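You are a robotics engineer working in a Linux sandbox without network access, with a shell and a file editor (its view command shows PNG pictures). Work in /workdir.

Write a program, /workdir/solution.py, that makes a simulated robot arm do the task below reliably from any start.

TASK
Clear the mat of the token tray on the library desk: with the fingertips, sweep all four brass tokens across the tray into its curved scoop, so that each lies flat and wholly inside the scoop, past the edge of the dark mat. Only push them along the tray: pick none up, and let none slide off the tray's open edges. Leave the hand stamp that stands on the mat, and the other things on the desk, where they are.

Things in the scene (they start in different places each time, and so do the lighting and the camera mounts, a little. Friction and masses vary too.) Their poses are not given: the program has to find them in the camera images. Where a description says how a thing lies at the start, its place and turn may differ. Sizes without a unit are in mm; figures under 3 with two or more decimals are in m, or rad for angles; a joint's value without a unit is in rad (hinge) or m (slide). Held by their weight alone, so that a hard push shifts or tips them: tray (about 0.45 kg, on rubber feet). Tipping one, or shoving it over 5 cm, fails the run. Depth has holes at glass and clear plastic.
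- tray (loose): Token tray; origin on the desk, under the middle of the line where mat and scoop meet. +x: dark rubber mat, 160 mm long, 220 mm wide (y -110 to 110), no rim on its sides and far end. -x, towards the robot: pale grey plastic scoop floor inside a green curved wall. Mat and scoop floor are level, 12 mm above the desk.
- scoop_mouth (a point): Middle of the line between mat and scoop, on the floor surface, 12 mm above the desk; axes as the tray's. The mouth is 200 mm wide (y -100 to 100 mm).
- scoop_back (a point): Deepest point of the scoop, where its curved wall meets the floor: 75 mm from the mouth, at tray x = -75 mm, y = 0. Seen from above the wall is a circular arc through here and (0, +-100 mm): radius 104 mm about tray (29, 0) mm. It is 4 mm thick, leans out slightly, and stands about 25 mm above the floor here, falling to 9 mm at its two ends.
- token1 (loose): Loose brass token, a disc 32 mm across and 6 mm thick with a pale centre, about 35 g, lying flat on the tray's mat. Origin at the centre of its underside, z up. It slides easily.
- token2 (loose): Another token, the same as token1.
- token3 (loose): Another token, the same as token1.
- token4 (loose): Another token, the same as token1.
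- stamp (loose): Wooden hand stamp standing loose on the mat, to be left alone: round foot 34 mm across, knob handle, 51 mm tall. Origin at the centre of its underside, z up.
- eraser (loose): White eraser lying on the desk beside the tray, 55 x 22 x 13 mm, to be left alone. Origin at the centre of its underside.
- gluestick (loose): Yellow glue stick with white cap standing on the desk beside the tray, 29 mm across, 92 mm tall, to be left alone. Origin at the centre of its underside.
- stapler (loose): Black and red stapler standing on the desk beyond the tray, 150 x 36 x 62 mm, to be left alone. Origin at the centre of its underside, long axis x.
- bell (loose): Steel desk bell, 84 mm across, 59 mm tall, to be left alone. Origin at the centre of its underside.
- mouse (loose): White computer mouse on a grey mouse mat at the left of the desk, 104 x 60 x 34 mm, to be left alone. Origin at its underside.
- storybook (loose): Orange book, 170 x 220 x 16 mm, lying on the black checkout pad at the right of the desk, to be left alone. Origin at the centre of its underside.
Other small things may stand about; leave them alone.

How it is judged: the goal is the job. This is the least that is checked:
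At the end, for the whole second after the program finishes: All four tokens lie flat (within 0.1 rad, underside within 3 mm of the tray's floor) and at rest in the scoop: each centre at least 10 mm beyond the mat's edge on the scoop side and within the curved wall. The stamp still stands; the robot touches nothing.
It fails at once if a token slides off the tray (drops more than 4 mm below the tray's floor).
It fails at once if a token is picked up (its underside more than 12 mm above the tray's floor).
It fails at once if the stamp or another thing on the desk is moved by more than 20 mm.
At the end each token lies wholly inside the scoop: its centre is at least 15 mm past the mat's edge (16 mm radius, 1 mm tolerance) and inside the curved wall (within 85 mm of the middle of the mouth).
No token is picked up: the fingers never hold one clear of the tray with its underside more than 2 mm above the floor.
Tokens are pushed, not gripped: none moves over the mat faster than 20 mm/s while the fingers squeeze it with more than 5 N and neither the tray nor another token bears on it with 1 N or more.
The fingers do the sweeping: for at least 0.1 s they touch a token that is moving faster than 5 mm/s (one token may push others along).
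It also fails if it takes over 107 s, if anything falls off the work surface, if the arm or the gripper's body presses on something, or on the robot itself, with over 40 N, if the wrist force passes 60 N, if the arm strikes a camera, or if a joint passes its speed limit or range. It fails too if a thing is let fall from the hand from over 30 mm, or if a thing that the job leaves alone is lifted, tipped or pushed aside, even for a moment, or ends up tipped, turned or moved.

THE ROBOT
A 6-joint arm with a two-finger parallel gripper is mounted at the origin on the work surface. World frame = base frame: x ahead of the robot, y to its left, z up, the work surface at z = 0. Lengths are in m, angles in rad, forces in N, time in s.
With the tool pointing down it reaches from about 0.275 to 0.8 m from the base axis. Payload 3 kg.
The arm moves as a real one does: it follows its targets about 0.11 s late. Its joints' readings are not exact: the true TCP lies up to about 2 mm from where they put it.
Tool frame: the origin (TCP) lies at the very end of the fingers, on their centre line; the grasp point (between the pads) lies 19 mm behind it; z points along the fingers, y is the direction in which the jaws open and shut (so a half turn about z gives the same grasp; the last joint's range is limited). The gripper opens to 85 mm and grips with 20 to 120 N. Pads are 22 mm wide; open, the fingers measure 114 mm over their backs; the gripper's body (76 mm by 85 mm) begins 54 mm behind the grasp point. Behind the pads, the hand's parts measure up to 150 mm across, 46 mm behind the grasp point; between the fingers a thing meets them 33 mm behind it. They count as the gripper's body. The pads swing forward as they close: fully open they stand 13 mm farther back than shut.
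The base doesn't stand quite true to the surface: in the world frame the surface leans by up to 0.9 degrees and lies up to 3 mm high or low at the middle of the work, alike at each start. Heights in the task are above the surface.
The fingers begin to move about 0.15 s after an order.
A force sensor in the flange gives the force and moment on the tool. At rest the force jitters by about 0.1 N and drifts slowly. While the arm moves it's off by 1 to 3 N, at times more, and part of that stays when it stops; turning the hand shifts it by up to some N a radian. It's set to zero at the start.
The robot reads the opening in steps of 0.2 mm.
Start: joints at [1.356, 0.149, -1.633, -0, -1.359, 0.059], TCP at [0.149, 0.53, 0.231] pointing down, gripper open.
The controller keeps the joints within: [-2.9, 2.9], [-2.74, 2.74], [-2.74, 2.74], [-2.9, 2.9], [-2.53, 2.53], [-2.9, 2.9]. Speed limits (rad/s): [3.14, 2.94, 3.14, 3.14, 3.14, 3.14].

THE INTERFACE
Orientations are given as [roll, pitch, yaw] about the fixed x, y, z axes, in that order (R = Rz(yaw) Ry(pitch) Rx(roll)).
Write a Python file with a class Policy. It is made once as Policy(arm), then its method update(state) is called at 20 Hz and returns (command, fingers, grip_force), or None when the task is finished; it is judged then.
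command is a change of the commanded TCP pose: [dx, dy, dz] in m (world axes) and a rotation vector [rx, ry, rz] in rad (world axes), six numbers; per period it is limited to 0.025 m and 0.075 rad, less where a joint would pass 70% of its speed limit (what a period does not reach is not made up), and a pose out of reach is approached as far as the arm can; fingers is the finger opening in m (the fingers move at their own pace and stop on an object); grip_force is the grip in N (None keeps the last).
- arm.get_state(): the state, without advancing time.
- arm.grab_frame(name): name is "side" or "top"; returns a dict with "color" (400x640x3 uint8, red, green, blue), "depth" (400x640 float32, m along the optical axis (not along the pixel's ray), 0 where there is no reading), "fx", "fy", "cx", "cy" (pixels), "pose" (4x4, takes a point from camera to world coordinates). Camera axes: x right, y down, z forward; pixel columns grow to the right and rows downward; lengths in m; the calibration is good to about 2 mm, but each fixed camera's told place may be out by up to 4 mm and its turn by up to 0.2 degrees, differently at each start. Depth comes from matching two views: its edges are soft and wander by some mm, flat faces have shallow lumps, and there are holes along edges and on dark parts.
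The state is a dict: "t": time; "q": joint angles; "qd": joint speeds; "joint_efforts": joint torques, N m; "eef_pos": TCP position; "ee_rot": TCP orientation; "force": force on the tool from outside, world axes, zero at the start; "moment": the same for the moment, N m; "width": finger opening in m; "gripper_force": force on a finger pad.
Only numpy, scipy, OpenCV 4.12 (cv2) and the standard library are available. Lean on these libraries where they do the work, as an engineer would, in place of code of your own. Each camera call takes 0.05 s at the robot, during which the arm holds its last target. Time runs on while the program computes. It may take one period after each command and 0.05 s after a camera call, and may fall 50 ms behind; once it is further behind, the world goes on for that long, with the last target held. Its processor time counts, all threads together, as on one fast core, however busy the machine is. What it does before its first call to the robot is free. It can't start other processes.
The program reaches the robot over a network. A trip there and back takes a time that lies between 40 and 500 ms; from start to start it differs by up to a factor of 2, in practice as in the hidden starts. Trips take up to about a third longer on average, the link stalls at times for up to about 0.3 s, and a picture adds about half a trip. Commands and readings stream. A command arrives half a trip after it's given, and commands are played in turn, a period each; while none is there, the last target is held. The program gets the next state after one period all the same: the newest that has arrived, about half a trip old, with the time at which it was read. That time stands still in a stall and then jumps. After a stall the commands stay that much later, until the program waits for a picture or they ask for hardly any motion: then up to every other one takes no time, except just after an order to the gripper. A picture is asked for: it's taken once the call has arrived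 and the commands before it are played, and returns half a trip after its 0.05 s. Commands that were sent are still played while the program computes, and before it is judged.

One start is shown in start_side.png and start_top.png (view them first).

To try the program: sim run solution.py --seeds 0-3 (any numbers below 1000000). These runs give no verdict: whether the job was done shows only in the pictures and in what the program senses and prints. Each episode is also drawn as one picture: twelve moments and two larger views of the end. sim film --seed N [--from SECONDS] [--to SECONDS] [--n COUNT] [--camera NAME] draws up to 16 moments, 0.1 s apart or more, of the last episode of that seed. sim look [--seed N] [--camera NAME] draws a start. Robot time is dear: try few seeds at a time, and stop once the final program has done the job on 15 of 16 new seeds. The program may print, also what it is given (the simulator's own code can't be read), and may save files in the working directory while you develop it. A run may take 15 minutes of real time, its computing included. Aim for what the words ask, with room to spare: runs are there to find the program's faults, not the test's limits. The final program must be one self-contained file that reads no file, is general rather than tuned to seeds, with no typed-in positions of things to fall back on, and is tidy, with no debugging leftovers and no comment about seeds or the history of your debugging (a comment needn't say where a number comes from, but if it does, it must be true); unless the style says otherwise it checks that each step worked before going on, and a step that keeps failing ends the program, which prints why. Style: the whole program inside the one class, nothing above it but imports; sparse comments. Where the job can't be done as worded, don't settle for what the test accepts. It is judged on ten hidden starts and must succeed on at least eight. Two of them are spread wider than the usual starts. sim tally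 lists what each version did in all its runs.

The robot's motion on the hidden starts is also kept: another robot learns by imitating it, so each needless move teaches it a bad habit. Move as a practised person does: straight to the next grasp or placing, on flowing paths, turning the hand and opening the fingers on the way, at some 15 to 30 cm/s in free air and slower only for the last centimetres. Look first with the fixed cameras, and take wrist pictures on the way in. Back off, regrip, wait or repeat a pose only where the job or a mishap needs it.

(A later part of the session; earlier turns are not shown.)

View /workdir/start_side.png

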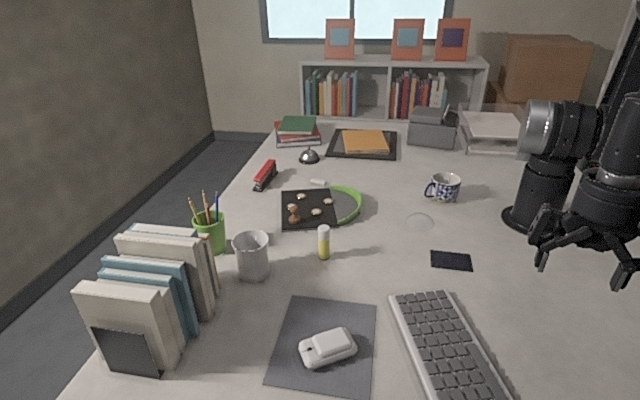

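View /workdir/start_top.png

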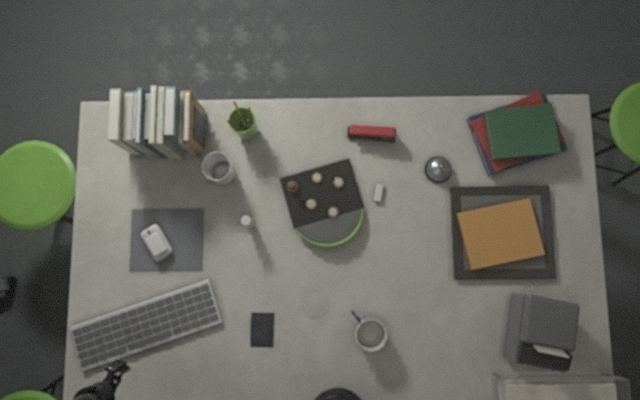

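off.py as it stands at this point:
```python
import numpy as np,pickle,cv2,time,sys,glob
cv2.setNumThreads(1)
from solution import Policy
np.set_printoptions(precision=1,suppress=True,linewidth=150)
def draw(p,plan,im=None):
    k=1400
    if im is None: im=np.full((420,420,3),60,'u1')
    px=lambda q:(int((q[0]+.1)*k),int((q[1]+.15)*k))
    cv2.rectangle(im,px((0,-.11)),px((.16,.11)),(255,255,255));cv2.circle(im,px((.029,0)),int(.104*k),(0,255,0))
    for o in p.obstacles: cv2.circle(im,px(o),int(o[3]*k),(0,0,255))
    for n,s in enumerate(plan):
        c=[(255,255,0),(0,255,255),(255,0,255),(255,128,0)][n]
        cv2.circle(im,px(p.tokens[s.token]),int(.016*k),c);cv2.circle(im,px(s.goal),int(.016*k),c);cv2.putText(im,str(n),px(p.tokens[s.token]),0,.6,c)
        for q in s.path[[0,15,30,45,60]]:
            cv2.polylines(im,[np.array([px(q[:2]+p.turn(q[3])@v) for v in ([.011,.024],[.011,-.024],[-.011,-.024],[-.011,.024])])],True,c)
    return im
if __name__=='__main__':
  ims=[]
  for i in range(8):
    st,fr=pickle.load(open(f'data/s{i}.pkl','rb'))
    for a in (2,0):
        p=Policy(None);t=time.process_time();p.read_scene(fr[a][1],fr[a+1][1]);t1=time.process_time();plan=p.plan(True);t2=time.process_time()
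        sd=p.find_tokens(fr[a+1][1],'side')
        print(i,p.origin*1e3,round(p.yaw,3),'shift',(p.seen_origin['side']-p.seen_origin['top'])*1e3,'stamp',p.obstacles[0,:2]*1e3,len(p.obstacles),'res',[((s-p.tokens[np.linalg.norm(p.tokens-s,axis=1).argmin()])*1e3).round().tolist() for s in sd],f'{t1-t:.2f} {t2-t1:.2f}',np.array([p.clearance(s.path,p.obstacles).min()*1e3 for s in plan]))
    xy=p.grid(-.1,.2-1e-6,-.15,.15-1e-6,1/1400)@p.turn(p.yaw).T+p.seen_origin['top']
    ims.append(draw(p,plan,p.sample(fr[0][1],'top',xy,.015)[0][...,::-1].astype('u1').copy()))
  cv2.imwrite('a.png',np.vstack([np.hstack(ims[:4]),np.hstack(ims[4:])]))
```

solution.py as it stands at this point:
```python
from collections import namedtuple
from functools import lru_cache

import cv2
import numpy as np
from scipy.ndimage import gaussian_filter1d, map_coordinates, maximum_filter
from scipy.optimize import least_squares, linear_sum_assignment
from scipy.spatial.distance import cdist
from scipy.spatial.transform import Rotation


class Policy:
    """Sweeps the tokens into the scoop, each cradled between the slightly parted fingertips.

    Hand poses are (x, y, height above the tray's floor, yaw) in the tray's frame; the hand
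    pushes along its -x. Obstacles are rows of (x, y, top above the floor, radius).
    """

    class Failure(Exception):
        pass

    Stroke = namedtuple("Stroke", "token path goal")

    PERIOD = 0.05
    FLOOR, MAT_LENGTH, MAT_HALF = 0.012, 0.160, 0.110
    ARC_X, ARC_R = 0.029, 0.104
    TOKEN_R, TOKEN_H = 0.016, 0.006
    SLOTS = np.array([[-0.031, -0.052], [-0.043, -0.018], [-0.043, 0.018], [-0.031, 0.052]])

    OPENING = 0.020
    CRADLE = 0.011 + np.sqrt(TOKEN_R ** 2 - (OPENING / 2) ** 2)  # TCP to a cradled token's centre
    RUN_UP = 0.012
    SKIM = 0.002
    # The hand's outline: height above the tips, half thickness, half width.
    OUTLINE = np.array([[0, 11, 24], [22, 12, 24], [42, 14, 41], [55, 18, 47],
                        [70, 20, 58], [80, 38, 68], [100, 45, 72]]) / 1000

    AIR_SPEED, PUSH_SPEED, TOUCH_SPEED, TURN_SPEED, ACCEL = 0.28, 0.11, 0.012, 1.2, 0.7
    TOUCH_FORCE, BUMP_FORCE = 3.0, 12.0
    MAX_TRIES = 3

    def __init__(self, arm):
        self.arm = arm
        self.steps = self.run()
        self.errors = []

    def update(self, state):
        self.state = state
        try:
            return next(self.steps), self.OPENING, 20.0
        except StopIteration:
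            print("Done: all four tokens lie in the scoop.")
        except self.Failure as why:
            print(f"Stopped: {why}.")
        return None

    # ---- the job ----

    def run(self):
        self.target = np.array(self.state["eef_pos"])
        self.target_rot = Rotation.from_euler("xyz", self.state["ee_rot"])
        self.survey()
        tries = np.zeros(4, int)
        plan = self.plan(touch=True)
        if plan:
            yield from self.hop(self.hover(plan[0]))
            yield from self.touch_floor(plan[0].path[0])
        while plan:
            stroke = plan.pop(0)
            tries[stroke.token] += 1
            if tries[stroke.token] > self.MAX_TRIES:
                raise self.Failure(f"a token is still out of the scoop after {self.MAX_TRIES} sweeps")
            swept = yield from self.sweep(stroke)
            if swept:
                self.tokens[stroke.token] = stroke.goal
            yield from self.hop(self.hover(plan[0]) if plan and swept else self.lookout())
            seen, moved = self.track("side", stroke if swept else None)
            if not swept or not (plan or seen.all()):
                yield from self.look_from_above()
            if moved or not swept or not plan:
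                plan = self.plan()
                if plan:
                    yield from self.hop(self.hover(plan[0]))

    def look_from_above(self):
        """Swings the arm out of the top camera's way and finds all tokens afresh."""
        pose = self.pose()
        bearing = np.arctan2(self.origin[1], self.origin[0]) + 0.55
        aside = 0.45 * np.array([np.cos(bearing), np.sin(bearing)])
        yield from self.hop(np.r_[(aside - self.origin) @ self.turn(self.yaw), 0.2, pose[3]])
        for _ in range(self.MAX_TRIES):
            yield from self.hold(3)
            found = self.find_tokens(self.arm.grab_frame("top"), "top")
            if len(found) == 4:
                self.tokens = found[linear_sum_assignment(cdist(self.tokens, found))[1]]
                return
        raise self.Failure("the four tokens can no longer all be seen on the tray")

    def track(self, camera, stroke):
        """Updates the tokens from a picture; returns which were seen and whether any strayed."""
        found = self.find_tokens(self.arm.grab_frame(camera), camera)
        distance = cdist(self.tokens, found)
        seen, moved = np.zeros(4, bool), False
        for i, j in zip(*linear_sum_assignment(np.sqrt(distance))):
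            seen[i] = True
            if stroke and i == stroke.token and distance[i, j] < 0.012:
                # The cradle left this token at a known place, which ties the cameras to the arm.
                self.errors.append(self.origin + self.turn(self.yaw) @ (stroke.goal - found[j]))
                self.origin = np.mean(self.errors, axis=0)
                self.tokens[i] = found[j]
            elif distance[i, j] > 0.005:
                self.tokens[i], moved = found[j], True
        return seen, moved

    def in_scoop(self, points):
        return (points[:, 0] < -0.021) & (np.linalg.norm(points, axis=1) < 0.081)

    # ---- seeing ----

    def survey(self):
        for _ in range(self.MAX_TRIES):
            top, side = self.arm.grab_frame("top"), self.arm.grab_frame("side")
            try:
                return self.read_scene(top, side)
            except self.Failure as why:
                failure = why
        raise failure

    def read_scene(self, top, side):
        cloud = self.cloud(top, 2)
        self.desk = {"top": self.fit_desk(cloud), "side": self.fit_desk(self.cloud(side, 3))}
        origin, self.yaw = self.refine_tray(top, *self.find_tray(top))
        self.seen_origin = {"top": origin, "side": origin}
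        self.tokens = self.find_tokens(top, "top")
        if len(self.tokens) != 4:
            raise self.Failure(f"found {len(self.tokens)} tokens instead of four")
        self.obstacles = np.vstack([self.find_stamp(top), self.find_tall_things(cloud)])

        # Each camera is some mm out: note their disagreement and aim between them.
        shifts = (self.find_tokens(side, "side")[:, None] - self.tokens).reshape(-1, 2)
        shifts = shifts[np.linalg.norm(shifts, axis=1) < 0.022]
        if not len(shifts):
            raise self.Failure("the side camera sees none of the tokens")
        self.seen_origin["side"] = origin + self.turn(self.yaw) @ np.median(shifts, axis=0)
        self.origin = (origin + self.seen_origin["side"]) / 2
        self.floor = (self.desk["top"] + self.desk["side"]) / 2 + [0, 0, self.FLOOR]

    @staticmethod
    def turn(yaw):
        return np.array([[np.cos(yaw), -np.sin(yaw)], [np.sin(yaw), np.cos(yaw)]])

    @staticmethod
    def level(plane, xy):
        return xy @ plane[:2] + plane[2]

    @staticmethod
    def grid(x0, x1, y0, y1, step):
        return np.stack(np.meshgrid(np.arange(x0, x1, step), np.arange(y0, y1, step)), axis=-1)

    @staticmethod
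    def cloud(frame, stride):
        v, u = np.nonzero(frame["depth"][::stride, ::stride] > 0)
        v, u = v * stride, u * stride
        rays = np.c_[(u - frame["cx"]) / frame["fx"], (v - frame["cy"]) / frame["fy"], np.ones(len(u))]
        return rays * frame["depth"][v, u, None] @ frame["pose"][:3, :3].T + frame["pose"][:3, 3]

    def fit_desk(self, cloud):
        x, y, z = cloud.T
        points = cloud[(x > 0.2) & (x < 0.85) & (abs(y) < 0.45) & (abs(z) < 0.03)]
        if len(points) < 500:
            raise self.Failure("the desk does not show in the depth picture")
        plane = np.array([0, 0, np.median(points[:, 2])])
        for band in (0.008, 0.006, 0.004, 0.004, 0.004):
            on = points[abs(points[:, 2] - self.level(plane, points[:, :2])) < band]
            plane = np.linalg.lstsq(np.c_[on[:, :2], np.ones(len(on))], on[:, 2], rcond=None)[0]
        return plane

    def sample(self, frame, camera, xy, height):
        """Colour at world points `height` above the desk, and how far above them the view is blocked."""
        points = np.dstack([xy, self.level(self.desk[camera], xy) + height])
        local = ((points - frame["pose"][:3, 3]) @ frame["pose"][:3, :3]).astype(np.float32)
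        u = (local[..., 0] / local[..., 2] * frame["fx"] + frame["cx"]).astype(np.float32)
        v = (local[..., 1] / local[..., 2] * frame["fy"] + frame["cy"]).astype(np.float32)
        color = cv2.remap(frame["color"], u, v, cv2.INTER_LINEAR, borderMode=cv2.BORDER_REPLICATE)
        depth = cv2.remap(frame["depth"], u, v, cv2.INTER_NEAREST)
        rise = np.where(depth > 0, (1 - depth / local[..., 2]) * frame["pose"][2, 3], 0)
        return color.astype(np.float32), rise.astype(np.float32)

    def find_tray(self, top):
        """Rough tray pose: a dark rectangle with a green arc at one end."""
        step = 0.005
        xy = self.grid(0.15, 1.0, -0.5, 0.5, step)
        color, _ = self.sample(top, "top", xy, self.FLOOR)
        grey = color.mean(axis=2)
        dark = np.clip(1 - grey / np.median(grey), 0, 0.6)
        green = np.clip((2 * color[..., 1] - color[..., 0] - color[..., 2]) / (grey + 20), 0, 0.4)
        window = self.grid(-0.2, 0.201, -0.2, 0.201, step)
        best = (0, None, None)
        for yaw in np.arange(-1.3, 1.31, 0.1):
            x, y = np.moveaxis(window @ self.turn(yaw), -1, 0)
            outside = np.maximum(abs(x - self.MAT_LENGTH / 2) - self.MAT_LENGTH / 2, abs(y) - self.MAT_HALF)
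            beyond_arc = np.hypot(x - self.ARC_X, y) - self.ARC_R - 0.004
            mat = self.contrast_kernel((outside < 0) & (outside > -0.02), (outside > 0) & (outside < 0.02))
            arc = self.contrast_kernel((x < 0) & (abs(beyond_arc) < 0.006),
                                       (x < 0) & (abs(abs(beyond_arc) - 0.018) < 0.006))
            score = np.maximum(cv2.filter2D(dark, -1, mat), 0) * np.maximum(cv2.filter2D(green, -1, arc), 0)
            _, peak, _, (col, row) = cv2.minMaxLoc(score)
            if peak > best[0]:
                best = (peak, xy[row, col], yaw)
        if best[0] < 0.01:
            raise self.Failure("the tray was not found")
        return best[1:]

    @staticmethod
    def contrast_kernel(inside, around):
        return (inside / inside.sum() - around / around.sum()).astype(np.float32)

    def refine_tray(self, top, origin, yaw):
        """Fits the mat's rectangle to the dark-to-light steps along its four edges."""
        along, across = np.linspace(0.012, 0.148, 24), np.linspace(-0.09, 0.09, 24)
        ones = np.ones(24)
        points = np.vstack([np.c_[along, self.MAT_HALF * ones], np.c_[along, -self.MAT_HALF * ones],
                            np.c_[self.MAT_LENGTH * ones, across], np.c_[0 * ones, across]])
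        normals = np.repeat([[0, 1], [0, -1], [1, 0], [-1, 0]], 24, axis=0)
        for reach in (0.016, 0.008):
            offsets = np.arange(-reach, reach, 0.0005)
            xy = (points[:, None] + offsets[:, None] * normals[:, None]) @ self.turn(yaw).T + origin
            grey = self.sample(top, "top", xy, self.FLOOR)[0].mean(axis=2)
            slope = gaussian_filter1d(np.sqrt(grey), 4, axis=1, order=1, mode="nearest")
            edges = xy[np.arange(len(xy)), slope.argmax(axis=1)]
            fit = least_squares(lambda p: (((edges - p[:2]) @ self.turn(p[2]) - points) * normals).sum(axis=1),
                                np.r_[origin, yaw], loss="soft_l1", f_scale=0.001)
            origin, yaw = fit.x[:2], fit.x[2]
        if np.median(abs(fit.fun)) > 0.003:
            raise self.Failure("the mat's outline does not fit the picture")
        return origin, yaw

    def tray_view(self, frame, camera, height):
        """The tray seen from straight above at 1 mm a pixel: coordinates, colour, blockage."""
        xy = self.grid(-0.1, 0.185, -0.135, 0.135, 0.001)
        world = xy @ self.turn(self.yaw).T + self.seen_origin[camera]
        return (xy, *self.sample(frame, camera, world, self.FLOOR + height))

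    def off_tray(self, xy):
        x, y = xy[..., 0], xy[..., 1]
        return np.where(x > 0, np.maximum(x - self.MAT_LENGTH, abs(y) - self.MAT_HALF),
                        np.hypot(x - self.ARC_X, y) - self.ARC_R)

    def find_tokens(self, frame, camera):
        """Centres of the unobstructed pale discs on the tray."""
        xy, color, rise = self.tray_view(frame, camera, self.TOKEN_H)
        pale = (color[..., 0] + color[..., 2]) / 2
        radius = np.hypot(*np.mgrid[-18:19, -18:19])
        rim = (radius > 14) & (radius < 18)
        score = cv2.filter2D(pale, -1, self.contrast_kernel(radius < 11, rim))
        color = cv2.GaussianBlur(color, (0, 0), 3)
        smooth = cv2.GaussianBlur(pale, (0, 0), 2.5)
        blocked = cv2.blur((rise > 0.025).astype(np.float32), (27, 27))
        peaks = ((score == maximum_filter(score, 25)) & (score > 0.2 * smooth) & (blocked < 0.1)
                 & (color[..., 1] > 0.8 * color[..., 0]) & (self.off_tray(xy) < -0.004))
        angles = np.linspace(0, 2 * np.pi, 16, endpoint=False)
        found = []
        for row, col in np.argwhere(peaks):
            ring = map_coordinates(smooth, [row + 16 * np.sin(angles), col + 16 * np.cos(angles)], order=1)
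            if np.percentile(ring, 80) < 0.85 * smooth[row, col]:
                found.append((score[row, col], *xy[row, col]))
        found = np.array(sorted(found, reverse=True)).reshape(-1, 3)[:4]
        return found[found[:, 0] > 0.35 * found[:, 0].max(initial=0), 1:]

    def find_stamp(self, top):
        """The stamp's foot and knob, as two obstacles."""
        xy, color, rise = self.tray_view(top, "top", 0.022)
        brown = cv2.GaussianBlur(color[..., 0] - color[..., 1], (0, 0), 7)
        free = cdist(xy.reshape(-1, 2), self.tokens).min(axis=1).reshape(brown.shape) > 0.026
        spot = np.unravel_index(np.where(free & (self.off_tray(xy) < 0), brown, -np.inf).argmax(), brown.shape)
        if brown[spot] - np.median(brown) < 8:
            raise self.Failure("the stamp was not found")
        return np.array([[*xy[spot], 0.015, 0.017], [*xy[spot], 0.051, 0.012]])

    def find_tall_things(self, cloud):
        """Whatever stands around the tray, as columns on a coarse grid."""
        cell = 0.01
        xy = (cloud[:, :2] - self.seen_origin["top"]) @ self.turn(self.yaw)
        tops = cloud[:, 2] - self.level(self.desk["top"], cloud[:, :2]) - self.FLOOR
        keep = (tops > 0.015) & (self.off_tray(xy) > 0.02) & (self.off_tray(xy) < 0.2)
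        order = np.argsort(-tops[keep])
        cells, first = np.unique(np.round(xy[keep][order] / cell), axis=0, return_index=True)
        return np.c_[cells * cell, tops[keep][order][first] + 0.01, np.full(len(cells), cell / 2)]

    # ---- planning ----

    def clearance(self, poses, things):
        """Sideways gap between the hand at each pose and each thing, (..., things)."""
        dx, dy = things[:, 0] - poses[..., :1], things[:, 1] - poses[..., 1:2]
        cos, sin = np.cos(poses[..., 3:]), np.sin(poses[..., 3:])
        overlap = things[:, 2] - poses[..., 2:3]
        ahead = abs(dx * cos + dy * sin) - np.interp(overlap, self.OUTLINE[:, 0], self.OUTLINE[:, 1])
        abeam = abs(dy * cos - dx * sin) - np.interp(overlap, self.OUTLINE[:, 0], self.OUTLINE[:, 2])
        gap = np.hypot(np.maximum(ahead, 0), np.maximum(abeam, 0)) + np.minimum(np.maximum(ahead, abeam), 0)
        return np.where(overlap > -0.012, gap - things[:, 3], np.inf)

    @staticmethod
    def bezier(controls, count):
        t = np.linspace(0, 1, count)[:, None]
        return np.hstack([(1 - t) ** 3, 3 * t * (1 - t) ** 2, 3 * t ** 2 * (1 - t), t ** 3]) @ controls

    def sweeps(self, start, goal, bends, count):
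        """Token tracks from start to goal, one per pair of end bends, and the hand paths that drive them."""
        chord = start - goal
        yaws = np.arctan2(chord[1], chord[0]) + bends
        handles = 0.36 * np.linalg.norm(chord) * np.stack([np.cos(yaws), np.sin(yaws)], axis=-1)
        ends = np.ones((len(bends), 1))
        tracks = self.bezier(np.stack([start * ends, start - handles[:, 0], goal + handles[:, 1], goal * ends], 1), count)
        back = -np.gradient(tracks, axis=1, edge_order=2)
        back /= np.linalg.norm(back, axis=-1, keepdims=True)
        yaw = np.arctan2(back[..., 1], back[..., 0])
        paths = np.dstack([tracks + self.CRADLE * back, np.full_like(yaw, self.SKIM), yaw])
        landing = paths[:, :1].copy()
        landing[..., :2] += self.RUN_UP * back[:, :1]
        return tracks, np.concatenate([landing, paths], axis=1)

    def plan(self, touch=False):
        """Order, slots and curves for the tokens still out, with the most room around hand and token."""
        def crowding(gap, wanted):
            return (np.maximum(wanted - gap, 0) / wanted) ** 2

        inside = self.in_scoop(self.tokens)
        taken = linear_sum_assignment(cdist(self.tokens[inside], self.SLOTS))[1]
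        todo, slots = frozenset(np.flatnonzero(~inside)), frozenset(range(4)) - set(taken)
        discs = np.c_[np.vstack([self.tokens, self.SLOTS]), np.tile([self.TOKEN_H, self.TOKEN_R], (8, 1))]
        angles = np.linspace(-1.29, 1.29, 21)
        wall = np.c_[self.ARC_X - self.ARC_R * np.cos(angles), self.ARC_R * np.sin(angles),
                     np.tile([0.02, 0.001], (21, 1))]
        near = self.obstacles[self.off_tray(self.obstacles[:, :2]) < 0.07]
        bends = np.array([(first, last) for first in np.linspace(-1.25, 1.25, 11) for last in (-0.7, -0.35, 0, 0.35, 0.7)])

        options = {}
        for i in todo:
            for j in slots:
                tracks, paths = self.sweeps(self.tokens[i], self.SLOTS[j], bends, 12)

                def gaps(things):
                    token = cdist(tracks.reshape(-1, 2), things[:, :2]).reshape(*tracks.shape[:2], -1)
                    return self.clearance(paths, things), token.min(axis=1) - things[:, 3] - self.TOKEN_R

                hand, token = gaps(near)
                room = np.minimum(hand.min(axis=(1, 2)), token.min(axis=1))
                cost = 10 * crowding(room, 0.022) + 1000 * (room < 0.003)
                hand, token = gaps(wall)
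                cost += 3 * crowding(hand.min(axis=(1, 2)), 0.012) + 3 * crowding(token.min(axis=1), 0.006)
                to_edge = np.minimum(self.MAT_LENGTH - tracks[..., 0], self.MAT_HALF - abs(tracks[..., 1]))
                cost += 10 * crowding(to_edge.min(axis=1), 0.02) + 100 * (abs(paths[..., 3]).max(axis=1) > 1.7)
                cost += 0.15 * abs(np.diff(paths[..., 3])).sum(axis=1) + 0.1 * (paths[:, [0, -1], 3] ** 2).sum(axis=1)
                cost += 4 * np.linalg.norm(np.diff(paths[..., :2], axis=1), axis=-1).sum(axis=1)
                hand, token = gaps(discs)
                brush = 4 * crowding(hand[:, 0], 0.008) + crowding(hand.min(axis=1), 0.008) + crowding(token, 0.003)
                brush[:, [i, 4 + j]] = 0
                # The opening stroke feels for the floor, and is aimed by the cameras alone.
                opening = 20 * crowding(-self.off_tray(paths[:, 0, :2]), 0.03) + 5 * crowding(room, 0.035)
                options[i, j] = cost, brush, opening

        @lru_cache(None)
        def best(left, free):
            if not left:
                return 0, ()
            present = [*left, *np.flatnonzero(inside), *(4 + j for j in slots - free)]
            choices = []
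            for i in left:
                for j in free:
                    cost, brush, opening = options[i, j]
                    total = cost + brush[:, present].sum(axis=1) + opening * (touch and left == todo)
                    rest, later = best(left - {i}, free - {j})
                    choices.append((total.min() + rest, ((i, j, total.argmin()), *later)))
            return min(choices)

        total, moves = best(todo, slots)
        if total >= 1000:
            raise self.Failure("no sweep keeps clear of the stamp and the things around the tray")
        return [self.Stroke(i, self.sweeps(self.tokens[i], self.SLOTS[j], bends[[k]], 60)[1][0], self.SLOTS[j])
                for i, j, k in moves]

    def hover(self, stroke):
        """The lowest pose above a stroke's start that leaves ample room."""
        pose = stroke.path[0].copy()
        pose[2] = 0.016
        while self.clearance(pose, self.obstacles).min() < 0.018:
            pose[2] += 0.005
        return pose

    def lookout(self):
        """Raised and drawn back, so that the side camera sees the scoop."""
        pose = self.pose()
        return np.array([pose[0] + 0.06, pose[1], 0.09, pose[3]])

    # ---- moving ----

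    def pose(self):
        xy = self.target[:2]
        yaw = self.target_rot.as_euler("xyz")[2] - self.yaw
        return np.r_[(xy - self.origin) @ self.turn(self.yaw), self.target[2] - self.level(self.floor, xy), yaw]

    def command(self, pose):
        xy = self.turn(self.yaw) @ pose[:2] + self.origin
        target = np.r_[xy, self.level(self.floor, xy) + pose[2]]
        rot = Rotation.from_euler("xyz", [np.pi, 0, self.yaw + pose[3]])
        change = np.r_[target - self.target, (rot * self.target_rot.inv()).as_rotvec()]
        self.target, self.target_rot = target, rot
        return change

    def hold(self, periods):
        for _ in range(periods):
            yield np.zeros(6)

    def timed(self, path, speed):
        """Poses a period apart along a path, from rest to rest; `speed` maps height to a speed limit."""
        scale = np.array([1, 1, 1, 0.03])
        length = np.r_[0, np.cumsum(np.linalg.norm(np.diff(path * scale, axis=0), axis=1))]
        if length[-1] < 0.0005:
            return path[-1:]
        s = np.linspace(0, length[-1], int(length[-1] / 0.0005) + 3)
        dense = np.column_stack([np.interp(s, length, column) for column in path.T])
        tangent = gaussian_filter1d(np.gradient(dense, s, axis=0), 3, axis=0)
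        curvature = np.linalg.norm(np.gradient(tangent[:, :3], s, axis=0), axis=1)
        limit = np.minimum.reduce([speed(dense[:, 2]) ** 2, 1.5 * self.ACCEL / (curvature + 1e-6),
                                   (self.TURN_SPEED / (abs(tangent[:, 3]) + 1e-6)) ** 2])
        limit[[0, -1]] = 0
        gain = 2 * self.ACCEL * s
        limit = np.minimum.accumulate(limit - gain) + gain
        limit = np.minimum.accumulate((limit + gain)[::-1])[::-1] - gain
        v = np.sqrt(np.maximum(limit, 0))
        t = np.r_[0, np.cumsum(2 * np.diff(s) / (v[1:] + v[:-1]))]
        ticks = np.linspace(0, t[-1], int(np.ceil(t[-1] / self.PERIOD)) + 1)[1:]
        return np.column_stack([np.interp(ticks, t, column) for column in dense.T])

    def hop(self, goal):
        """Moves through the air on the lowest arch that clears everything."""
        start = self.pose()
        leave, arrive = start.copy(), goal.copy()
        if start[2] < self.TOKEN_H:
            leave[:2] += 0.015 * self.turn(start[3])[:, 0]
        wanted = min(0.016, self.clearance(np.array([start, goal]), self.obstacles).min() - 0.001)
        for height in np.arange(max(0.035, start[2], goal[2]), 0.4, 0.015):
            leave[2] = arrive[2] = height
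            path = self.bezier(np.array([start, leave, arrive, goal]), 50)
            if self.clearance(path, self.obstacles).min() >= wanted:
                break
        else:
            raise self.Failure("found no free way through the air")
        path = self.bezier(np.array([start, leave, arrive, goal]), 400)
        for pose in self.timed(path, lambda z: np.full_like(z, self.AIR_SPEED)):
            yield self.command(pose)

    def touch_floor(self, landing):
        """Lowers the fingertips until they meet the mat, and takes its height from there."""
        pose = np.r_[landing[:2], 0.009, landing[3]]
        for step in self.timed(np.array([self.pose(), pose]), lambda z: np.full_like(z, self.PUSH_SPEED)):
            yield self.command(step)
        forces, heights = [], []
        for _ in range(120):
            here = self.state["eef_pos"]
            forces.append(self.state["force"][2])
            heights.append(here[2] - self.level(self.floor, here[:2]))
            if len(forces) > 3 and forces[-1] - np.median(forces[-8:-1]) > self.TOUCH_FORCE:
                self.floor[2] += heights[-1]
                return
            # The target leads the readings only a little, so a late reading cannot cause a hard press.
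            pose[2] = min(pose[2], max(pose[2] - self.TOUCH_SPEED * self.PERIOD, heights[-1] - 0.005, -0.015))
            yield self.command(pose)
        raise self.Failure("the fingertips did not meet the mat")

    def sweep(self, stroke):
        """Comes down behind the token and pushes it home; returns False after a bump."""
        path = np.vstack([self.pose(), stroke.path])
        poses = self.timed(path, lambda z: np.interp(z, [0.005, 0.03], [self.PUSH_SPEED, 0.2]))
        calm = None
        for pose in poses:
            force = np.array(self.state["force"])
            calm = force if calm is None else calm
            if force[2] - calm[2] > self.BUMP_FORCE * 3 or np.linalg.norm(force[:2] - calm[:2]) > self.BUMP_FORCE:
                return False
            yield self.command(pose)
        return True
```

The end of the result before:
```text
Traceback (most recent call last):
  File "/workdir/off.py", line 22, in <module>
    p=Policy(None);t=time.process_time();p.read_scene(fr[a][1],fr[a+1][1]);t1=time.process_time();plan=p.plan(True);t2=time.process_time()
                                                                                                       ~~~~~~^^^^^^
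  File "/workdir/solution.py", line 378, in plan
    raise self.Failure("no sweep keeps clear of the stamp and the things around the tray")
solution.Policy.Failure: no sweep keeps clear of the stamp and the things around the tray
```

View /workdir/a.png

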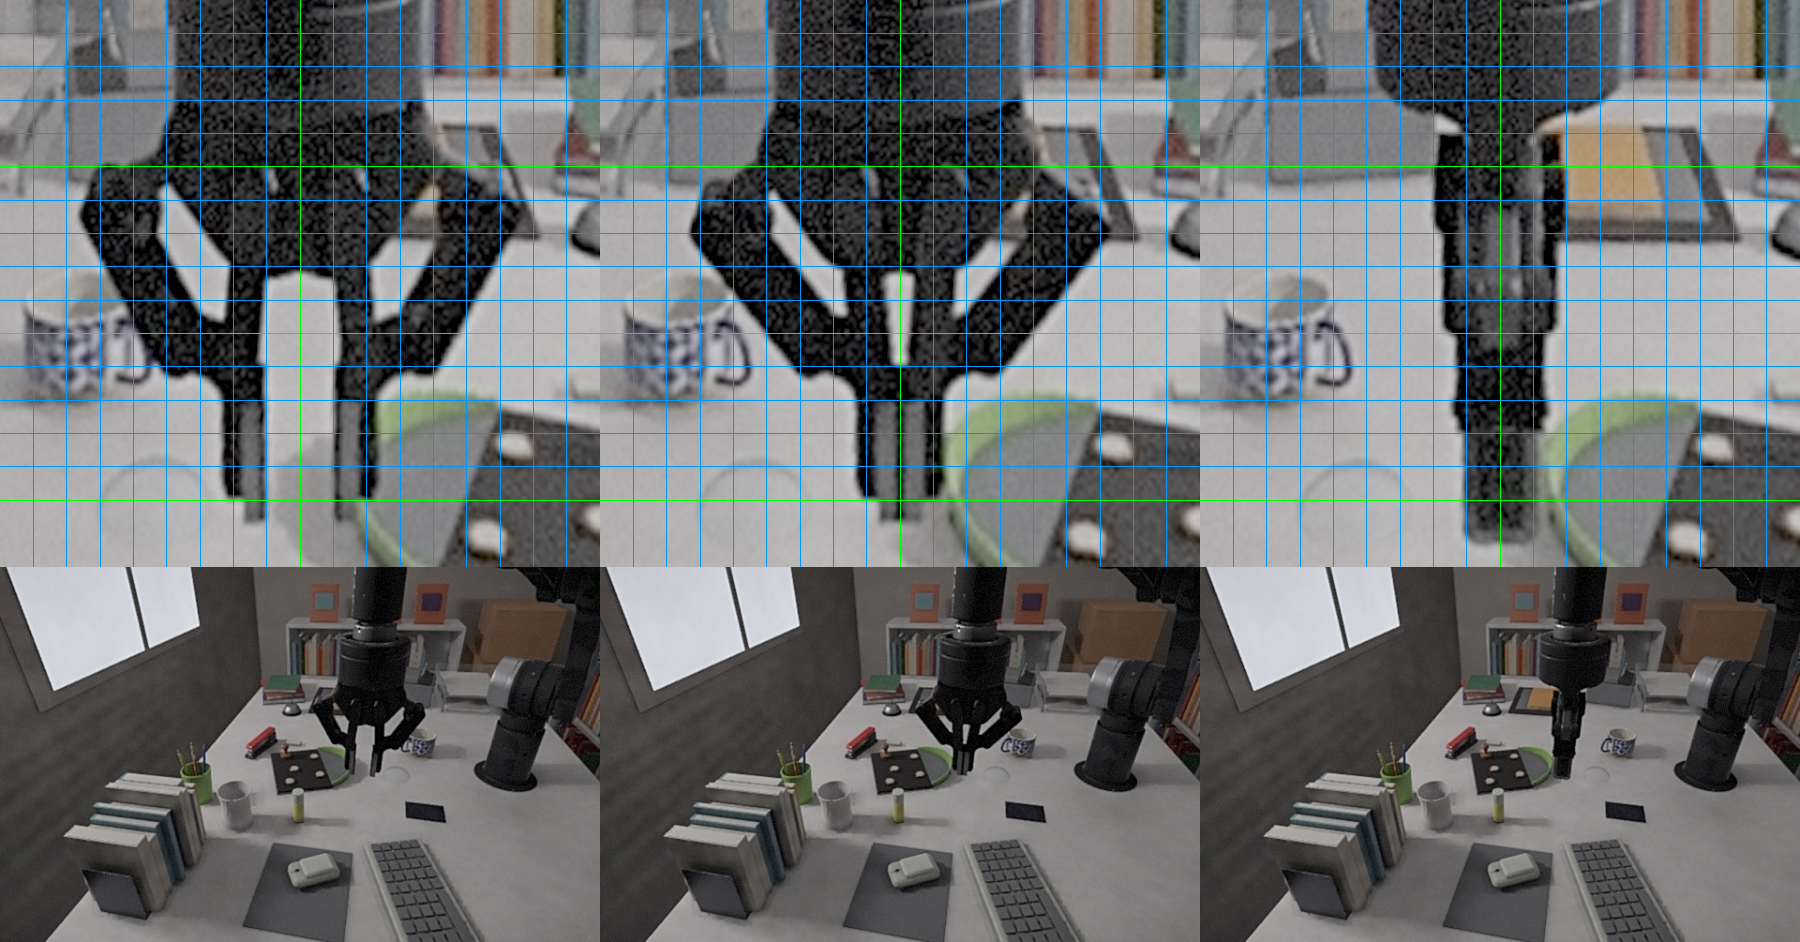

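```bash
cd /workdir; sed -i 's/if total >= 1000:/if total >= 1e9:/' solution.py; OMP_NUM_THREADS=1 python3 off.py;  sed -i 's/if total >= 1e9:/if total >= 1000:/' solution.py
```

View /workdir/a.png

```text
0 [617.  -32.1] -0.389 shift [-4.4 -1.4] stamp [119.  80.] 120 res [[0.0, 0.0], [-1.0, 1.0], [0.0, 0.0], [0.0, -1.0]] 0.50 0.12 [47.7 99.1 84.   1.6]
0 [616.7 -32.1] -0.386 shift [-4.6 -0.8] stamp [119.  80.] 115 res [[0.0, 0.0], [-1.0, 0.0], [0.0, 0.0], [0.0, -1.0]] 0.44 0.12 [47.7 99.1 83.   0.6]
1 [538.2  60.1] 0.358 shift [  1.6 -10.1] stamp [115. -72.] 128 res [[-1.0, 0.0], [0.0, 0.0], [0.0, -1.0], [0.0, 0.0]] 0.42 0.12 [80.3 24.1 20.9 74.7]
1 [538.   60.5] 0.356 shift [ 1.4 -9.6] stamp [115. -72.] 136 res [[0.0, -1.0], [0.0, 0.0], [-1.0, -1.0], [0.0, 0.0]] 0.42 0.11 [82.6 23.4 23.7 74.3]
2 [554.1 -36.9] -0.332 shift [0.2 3.6] stamp [114. -71.] 113 res [[-1.0, 1.0], [0.0, -1.0], [0.0, 0.0], [-2.0, 0.0]] 0.41 0.08 [35.5 65.3 29.4 16.9]
2 [554.1 -36.7] -0.333 shift [0.2 3.6] stamp [114. -71.] 113 res [[0.0, 0.0], [0.0, -1.0], [0.0, 0.0], [-1.0, -1.0]] 0.45 0.09 [35.5 65.8 30.5 16.9]
3 [ 536.9 -125.7] 0.063 shift [-2.4  5.9] stamp [111.  80.] 190 res [[0.0, -1.0], [0.0, 0.0], [0.0, 1.0]] 0.42 0.09 [79.1 65.4 25.1  6.9]
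3 [ 537.2 -126.2] 0.066 shift [-2.4  5.9] stamp [111.  80.] 193 res [[0.0, -1.0], [0.0, 0.0], [0.0, 1.0]] 0.41 0.09 [79.1 25.1 66.3  6.9]
4 [565.   41.2] -0.337 shift [3.3 0.4] stamp [113. -69.] 109 res [[-1.0, 0.0], [0.0, 0.0], [0.0, 0.0], [1.0, 0.0]] 0.42 0.08 [51.1 22.5 81.  80.5]
4 [564.9  41.3] -0.339 shift [3.8 0.2] stamp [113. -69.] 114 res [[-1.0, -1.0], [0.0, 1.0], [1.0, 0.0], [-2.0, 0.0]] 0.42 0.08 [50.1 22.5 80.3 80.6]
5 [480.7 103.6] -0.216 shift [-0.4  2.7] stamp [120. -74.] 144 res [[0.0, 0.0], [0.0, -1.0], [0.0, -1.0], [-1.0, 1.0]] 0.42 0.08 [70.6 74.  39.6 14.5]
5 [480.4 103.2] -0.215 shift [-0.4  2.7] stamp [120. -73.] 156 res [[0.0, 0.0], [0.0, 0.0], [1.0, -1.0], [0.0, 1.0]] 0.40 0.08 [70.1 75.  39.1 13.5]
6 [522.9 -50.6] -0.103 shift [0.6 5.5] stamp [104.  75.] 115 res [[0.0, 0.0], [0.0, 1.0], [0.0, 0.0], [0.0, 1.0]] 0.41 0.08 [68.3  5.3 90.7 51.1]
6 [522.8 -50.7] -0.099 shift [0.5 5.5] stamp [104.  74.] 118 res [[0.0, -1.0], [0.0, 1.0], [1.0, -1.0], [0.0, 0.0]] 0.41 0.08 [58.5 -1.3 89.8 50.1]
7 [516.7 -19.4] -0.213 shift [1.9 1.6] stamp [109.  -1.] 127 res [[0.0, 1.0], [-1.0, 0.0], [1.0, -1.0], [0.0, 0.0]] 0.37 0.05 [38.8  5.9 26.1  9.5]
7 [516.5 -19.3] -0.212 shift [1.5 2.2] stamp [109.  -1.] 119 res [[0.0, 1.0], [0.0, 0.0], [1.0, -1.0], [0.0, 1.0]] 0.30 0.05 [38.8  5.9 26.1 10.4]
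```

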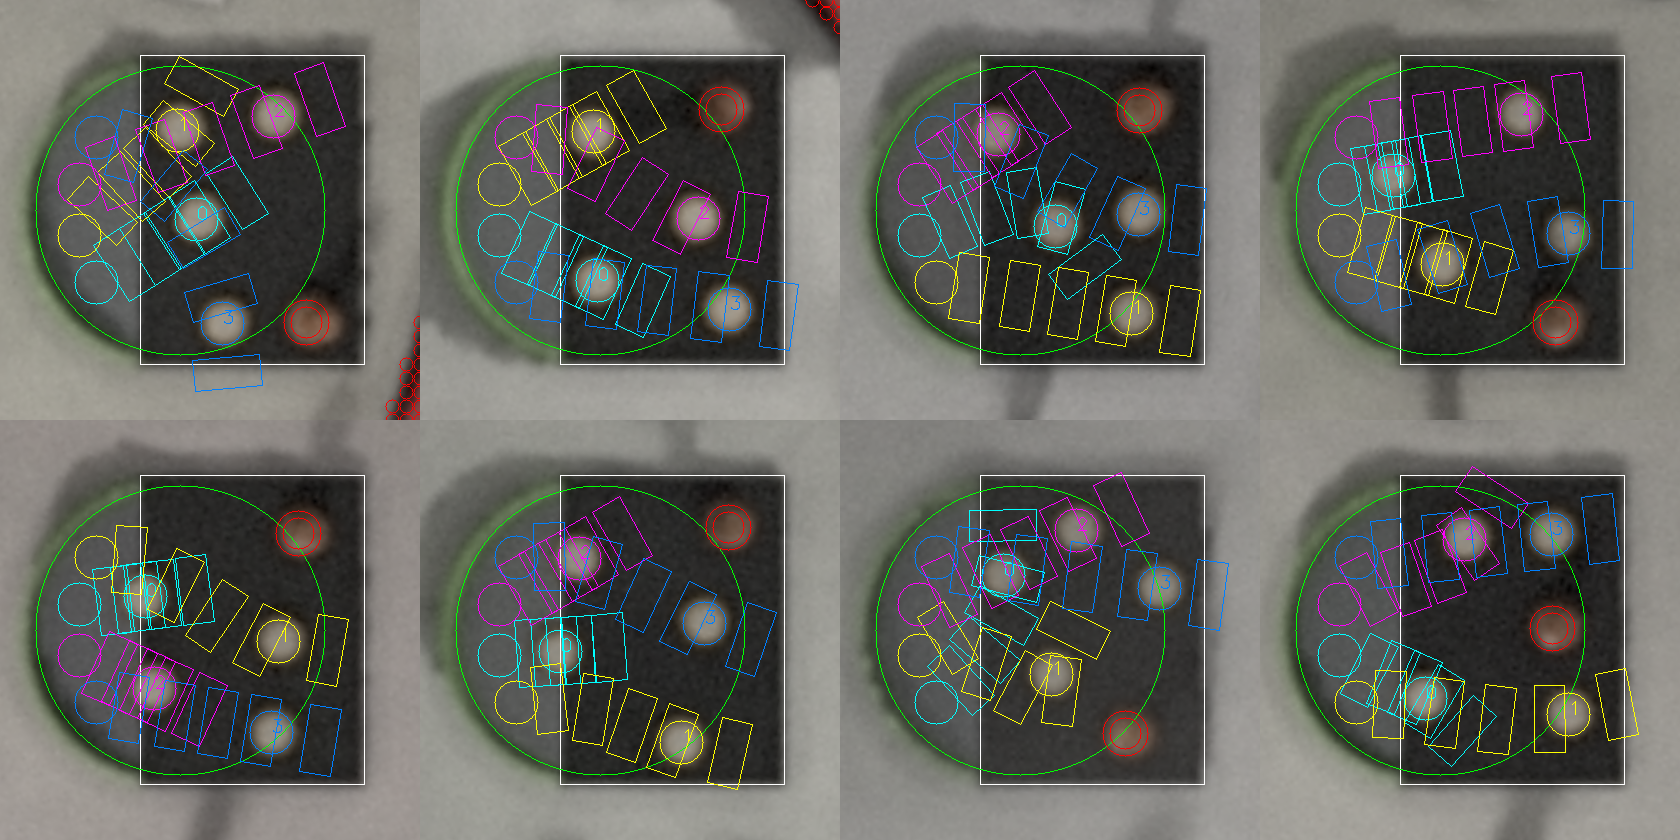

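```bash
cd /workdir; python3 - <<'E'
s=open('solution.py').read()
def rep(a,b):
    global s
    assert s.count(a)==1,a
    s=s.replace(a,b)
rep('''    """Sweeps the tokens into the scoop, each cradled between the slightly parted fingertips.

    Hand poses are (x, y, height above the tray's floor, yaw) in the tray's frame; the hand
    pushes along its -x. Obstacles are rows of (x, y, top above the floor, radius).
''','''    """Sweeps the tokens into the scoop, one stroke each.

    A token rides ahead of the slightly parted fingertips, which cradle it. Where the stamp leaves
    no room for that, the hand turns edge-on and pushes with the back of one fingertip.
    Hand poses are (x, y, height above the tray's floor, yaw) in the tray's frame.
    Obstacles are rows of (x, y, top above the floor, radius).
''')
rep('"token path goal"','"token path goal cradled"')
rep('''    RUN_UP = 0.012
''','''    BACK = OPENING / 2 + 0.0065 + TOKEN_R  # the same for a token at a fingertip's back
    RUN_UP = 0.013
''')
rep('''if stroke and i == stroke.token and distance''','''if stroke and stroke.cradled and i == stroke.token and distance''')
rep('''    def sweeps(self, start, goal, bends, count):
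        """Token tracks from start to goal, one per pair of end bends, and the hand paths that drive them."""
        chord = start - goal
''','''    def sweeps(self, start, goal, styles, count):
        """Token tracks and the hand paths that drive them, one per (first bend, last bend, edge-on)."""
        bends, edge_on = styles[:, :2], styles[:, 2:] > 0
        chord = start - goal
''')
rep('''        paths = np.dstack([tracks + self.CRADLE * back, np.full_like(yaw, self.SKIM), yaw])
''','''        behind = np.where(edge_on, self.BACK, self.CRADLE)[..., None]
        paths = np.dstack([tracks + behind * back, np.full_like(yaw, self.SKIM), yaw + edge_on * np.pi / 2])
''')
rep('''        bends = np.array([(first, last) for first in np.linspace(-1.25, 1.25, 11) for last in (-0.7, -0.35, 0, 0.35, 0.7)])
''','''        styles = np.array([(first, last, 0) for first in np.linspace(-0.9, 0.9, 9) for last in np.linspace(-0.6, 0.6, 5)]
                          + [(first, last, 1) for first in np.linspace(-0.5, 0.5, 5) for last in (-0.25, 0, 0.25)])
        edge_on = styles[:, 2]
''')
rep('self.SLOTS[j], bends, 12)','self.SLOTS[j], styles, 12)')
rep('''                cost += 10 * crowding(to_edge.min(axis=1), 0.02) + 100 * (abs(paths[..., 3]).max(axis=1) > 1.7)
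                cost += 0.15 * abs(np.diff(paths[..., 3])).sum(axis=1) + 0.1 * (paths[:, [0, -1], 3] ** 2).sum(axis=1)
''','''                cost += 10 * crowding(to_edge.min(axis=1), 0.02)
                # A flat fingertip does not centre the token, so it should push nearly straight.
                turning = abs(np.diff(paths[..., 3])).sum(axis=1)
                cost += 0.3 * turning + edge_on * (0.6 + 1.5 * turning ** 2) + 0.1 * (paths[:, [0, -1], 3] ** 2).sum(axis=1)
''')
rep('''0.03) + 5 * crowding(room, 0.035)''','''0.04) + 5 * crowding(room, 0.035) + 3 * edge_on''')
rep('''        return [self.Stroke(i, self.sweeps(self.tokens[i], self.SLOTS[j], bends[[k]], 60)[1][0], self.SLOTS[j])
                for i, j, k in moves]
''','''        strokes, yaw = [], self.pose()[3]
        for i, j, k in moves:
            path = self.sweeps(self.tokens[i], self.SLOTS[j], styles[[k]], 60)[1][0]
            # Of the half turns that give the same stroke, take the nearest the wrist can make.
            usable = [half for half in (-np.pi, 0, np.pi) if abs(path[:, 3] + half + self.yaw).max() < 2.35]
            path[:, 3] += min(usable, key=lambda half: abs(path[0, 3] + half - yaw), default=0)
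            yaw = path[-1, 3]
            strokes.append(self.Stroke(i, path, self.SLOTS[j], not edge_on[k]))
        return strokes
''')
rep("        step = 0.005\n","        step = 0.007\n")
rep("window = self.grid(-0.2, 0.201, -0.2, 0.201, step)","window = self.grid(-0.21, 0.211, -0.21, 0.211, step)")
rep("np.arange(-1.3, 1.31, 0.1)","np.arange(-1.2, 1.21, 0.12)")
open('solution.py','w').write(s)
s=open('off.py').read()
s=s.replace("p=Policy(None);","p=Policy(None);p.pose=lambda:np.array([0,0,0,1.3]);")
open('off.py','w').write(s)
E
OMP_NUM_THREADS=1 python3 off.py
cat > dbg_tail.py <<'E'

import pickle as _pk
_Base=Policy
class Policy(_Base):
    def __init__(s,arm):
        class A:
            def grab_frame(_,n):
                f=arm.grab_frame(n); s.frames.append((s.state['t'],n,f)); return f
        super().__init__(A()); s.log=[]; s.frames=[]; s.ph='start'; s.ev=[]
        np.set_printoptions(precision=1,suppress=True,linewidth=170)
    def update(s,st):
        r=super().update(st)
        if hasattr(s,'floor'): s.log.append((s.ph,st,s.target.copy(),s.pose(),s.floor.copy()))
        if r is None:
            h=int(abs(s.frames[0][2]['pose'].sum())*1e9)%100000; print('log',h)
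            _pk.dump((s.log,s.frames,{k:getattr(s,k,None) for k in 'desk yaw origin seen_origin obstacles tokens floor'.split()}),open(f'data/r{h}.pkl','wb'))
        return r
    def hop(s,g):
        s.ph='hop'; yield from super().hop(g)
    def touch_floor(s,g):
        s.ph='touch'; z=s.floor[2]; t=s.state['t']; yield from super().touch_floor(g); print(f"touch dz {1e3*(s.floor[2]-z):.1f} t {t:.2f}-{s.state['t']:.2f} floor@.55 {1e3*s.level(s.floor,np.array([.55,0])):.1f}")
    def sweep(s,k):
        s.ph='sweep'; a=s.tokens[k.token]*1e3; r=yield from super().sweep(k)
        print(f"sweep {k.token} {a}->{k.goal*1e3} cradle={k.cradled} room {1e3*s.clearance(k.path,s.obstacles).min():.0f} ok={r} t {s.state['t']:.1f}"); return r
    def track(s,*a):
        o=s.origin.copy(); r=super().track(*a); print('   seen',r[0]*1,'moved',r[1],'corr',(s.origin-o)*1e3,(s.tokens*1e3).round().astype(int).tolist()); return r
    def look_from_above(s):
        print('LOOK FROM ABOVE'); yield from super().look_from_above(); print((s.tokens*1e3).round().tolist())
E
cat solution.py dbg_tail.py > dbg.py
```

View /workdir/a.png

```text
0 [616.7 -32. ] -0.389 shift [-4.8 -1.3] stamp [119.  80.] 120 res [[0.0, 0.0], [0.0, 0.0], [1.0, 0.0], [0.0, -1.0]] 0.38 0.17 [47.7 99.2 83.2 22. ]
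0 [616.6 -32.3] -0.386 shift [-4.8 -1.3] stamp [119.  80.] 114 res [[0.0, 0.0], [-1.0, 0.0], [0.0, 1.0], [0.0, 0.0]] 0.38 0.14 [47.7 99.7 82.1 21.7]
1 [538.1  60.2] 0.357 shift [  1.6 -10.1] stamp [115. -72.] 129 res [[0.0, 0.0], [0.0, 1.0], [0.0, -1.0], [0.0, 0.0]] 0.39 0.14 [80.2 23.1 21.1 74.6]
1 [538.   60.6] 0.355 shift [ 1.4 -9.6] stamp [115. -72.] 136 res [[0.0, -1.0], [0.0, 0.0], [-1.0, -1.0], [0.0, 0.0]] 0.37 0.14 [81.8 22.4 20.7 74.3]
2 [553.9 -36.8] -0.334 shift [-0.4  3.3] stamp [114. -71.] 111 res [[0.0, 1.0], [0.0, 0.0], [1.0, 0.0], [-1.0, 0.0]] 0.31 0.11 [36.5 64.  28.4 17.4]
2 [553.9 -36.5] -0.336 shift [-0.3  3.8] stamp [114. -71.] 116 res [[0.0, 1.0], [0.0, -1.0], [0.0, 0.0], [-1.0, -1.0]] 0.30 0.11 [36.5 65.8 29.5 17.4]
3 [ 537.  -125.8] 0.064 shift [-2.4  5.9] stamp [111.  80.] 189 res [[0.0, -1.0], [0.0, 0.0], [0.0, 2.0]] 0.32 0.11 [78.6 64.9 24.1 30.7]
3 [ 537.2 -126.2] 0.066 shift [-2.4  5.9] stamp [111.  80.] 195 res [[0.0, -1.0], [0.0, 0.0], [0.0, 1.0]] 0.31 0.11 [78.6 24.1 65.8 30.7]
4 [565.   41.2] -0.337 shift [3.3 0.4] stamp [113. -69.] 109 res [[-1.0, 0.0], [0.0, 0.0], [0.0, 0.0], [1.0, 0.0]] 0.33 0.10 [50.1 80.8 80.5 22.3]
4 [564.5  41.8] -0.339 shift [3.  1.1] stamp [113. -69.] 114 res [[-1.0, -1.0], [1.0, 0.0], [1.0, 0.0], [-1.0, 0.0]] 0.34 0.10 [49.1 80.8 80.6 21.1]
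5 [480.7 103.5] -0.216 shift [-0.4  2.7] stamp [120. -74.] 146 res [[0.0, 0.0], [0.0, -1.0], [0.0, -1.0], [-1.0, 1.0]] 0.34 0.09 [40.4 87.4 72.5 28.2]
5 [480.4 103.1] -0.215 shift [-0.4  2.7] stamp [120. -74.] 158 res [[0.0, 0.0], [0.0, 0.0], [1.0, -1.0], [0.0, 1.0]] 0.33 0.10 [40.4 87.4 73.7 28.2]
6 [522.9 -50.6] -0.102 shift [0.6 5.5] stamp [104.  75.] 117 res [[0.0, 0.0], [0.0, 1.0], [0.0, 0.0], [0.0, 1.0]] 0.33 0.10 [71.1 25.7 90.7 51.1]
6 [522.9 -50.7] -0.1 shift [0.5 5.5] stamp [104.  74.] 118 res [[0.0, -1.0], [0.0, 1.0], [1.0, -1.0], [0.0, 1.0]] 0.32 0.11 [70.4 24.8 89.8 50.1]
7 [516.9 -19.5] -0.213 shift [2.4 1.5] stamp [109.  -1.] 128 res [[0.0, 0.0], [-1.0, 0.0], [0.0, 0.0], [0.0, 0.0]] 0.35 0.12 [30.  31.7 26.8 37.1]
7 [516.6 -19.3] -0.213 shift [1.5 2.2] stamp [109.  -1.] 119 res [[0.0, 1.0], [0.0, 0.0], [1.0, -1.0], [0.0, 1.0]] 0.33 0.11 [30.  26.8 31.7 38.1]
```

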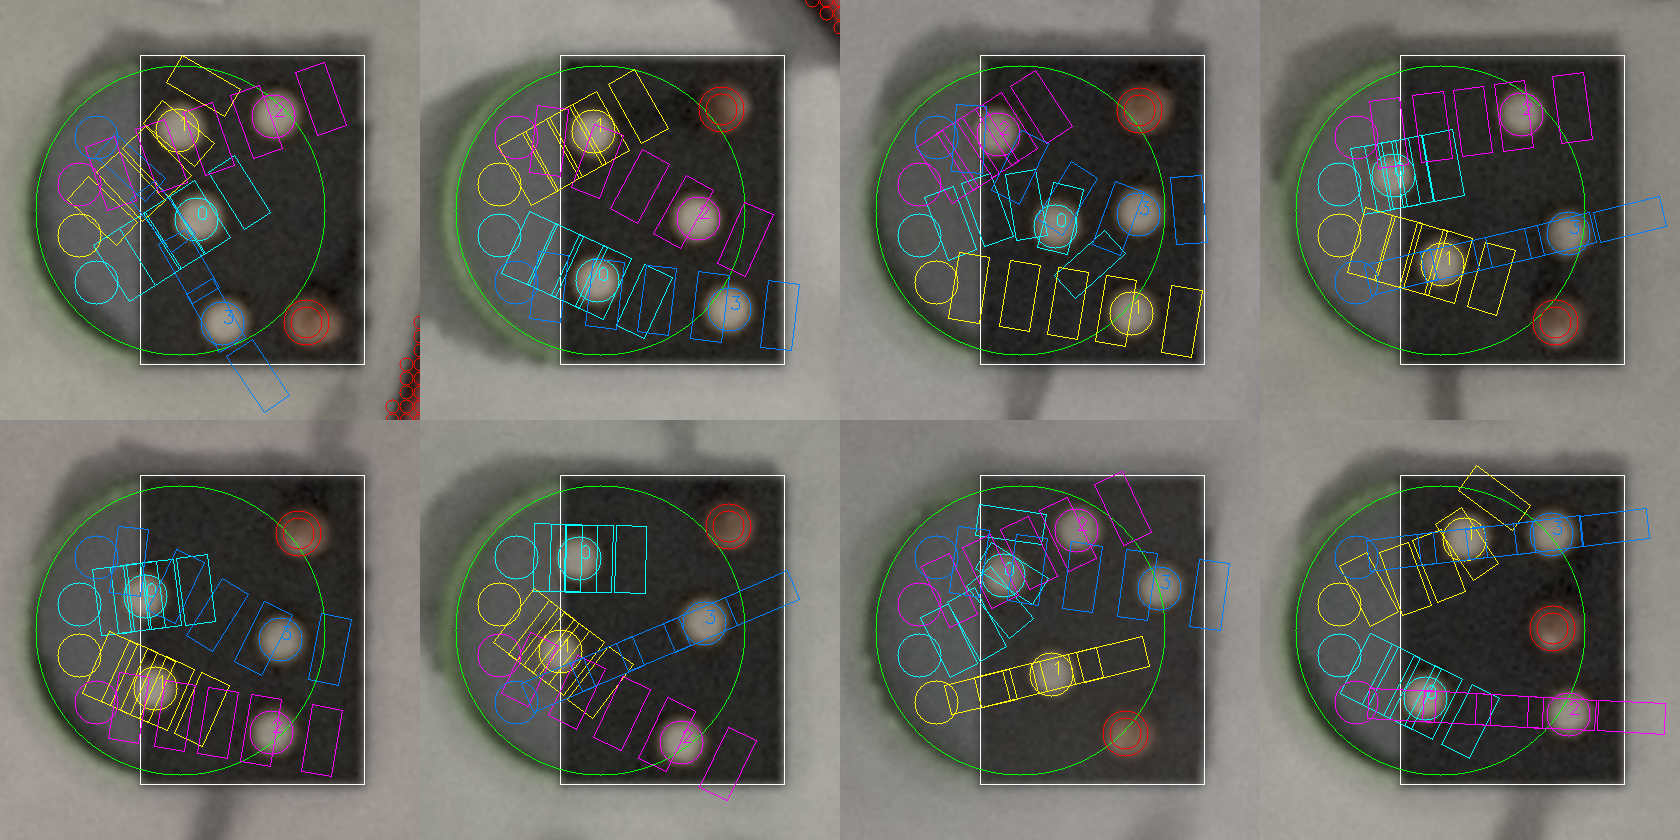

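```bash
cd /workdir; python3 - <<'E'
s=open('solution.py').read()
def rep(a,b):
    global s
    assert s.count(a)==1,a
    s=s.replace(a,b)
rep('''        if start[2] < self.TOKEN_H:
            leave[:2] += 0.015 * self.turn(start[3])[:, 0]
''','''        leave[:2] += self.back_off
        self.back_off = np.zeros(2)
''')
rep('''        self.errors = []
''','''        self.errors = []
        self.back_off = np.zeros(2)
''')
rep('''            yield self.command(pose)
        return True
''','''            yield self.command(pose)
        away = path[-1, :2] - stroke.goal
        self.back_off = 0.015 * away / np.linalg.norm(away)
        return True
''')
open('solution.py','w').write(s)
E
cat solution.py dbg_tail.py > dbg.py; sim run dbg.py --seeds 3; sim run dbg.py --seeds 7
```

```text
seed 3: ran (26.72 s, 0.07 s of it while the program computed)
  peaks (forces smoothed over 0.04 s; joint_speed as a share of its limit): {'wrist_N': 31.41, 'joint_speed': 0.43}
  printed:
    touch dz -2.2 t 4.02-5.91 floor@.55 14.4
    sweep 3 [ -5. -25.]->[-43. -18.] cradle=True room 79 ok=False t 6.4
       seen [1 1 1 1] moved True corr [0. 0.] [[3, 45], [56, -62], [91, 57], [-34, -15]]
    LOOK FROM ABOVE
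    [[2.0, 46.0], [55.0, -63.0], [93.0, 21.0], [-34.0, -16.0]]
    sweep 0 [ 2. 46.]->[-43.  18.] cradle=True room 46 ok=False t 12.1
       seen [1 1 0 1] moved True corr [0. 0.] [[-22, 27], [40, -78], [93, 21], [-53, -36]]
    LOOK FROM ABOVE
    [[-22.0, 27.0], [40.0, -77.0], [70.0, 12.0], [-53.0, -37.0]]
    sweep 1 [ 40. -77.]->[-31. -52.] cradle=True room 89 ok=True t 18.7
       seen [1 1 0 1] moved True corr [-0.2  3. ] [[-22, 27], [-31, -55], [70, 12], [-57, -33]]
    sweep 2 [70. 12.]->[-31.  52.] cradle=True room 21 ok=False t 21.0
       seen [1 0 0 1] moved True corr [0. 0.] [[-47, 36], [-31, -55], [70, 12], [-47, -47]]
    LOOK FROM ABOVE
    Stopped: the four tokens can no longer all be seen on the tray.
    log 66414
seed 3 drawn, picture: /workdir/pics/film_10_3.png
1 run
seed 7: ran (28.52 s, 0.07 s of it while the program computed)
  peaks (forces smoothed over 0.04 s; joint_speed as a share of its limit): {'wrist_N': 33.56, 'joint_speed': 0.49}
  printed:
    touch dz 1.7 t 3.63-5.18 floor@.55 15.0
    sweep 0 [18. 49.]->[-43.  18.] cradle=True room 30 ok=True t 6.2
       seen [1 1 1 1] moved True corr [-2.8 -3.5] [[-41, 22], [34, -76], [94, 56], [94, -72]]
    sweep 1 [ 34. -76.]->[-43. -18.] cradle=True room 46 ok=False t 9.2
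       seen [1 1 1 1] moved True corr [0. 0.] [[-54, 43], [15, -52], [83, 74], [79, -54]]
    LOOK FROM ABOVE
    [[-54.0, 41.0], [15.0, -54.0], [82.0, 74.0], [79.0, -53.0]]
    sweep 2 [82. 74.]->[-43. -18.] cradle=True room 20 ok=True t 16.6
       seen [1 1 1 1] moved True corr [-0.3  1.1] [[-58, 38], [11, -58], [-42, -20], [73, -58]]
    sweep 3 [ 73. -58.]->[-31.  52.] cradle=False room 37 ok=True t 20.4
       seen [0 0 0 0] moved False corr [0. 0.] [[-58, 38], [11, -58], [-42, -20], [-31, 52]]
    sweep 1 [ 11. -58.]->[-31. -52.] cradle=True room 33 ok=True t 22.7
       seen [0 0 0 0] moved False corr [0. 0.] [[-58, 38], [-31, -52], [-42, -20], [-31, 52]]
    LOOK FROM ABOVE
    Stopped: the four tokens can no longer all be seen on the tray.
    log 65553
seed 7 drawn, picture: /workdir/pics/film_11_7.png
1 run
```

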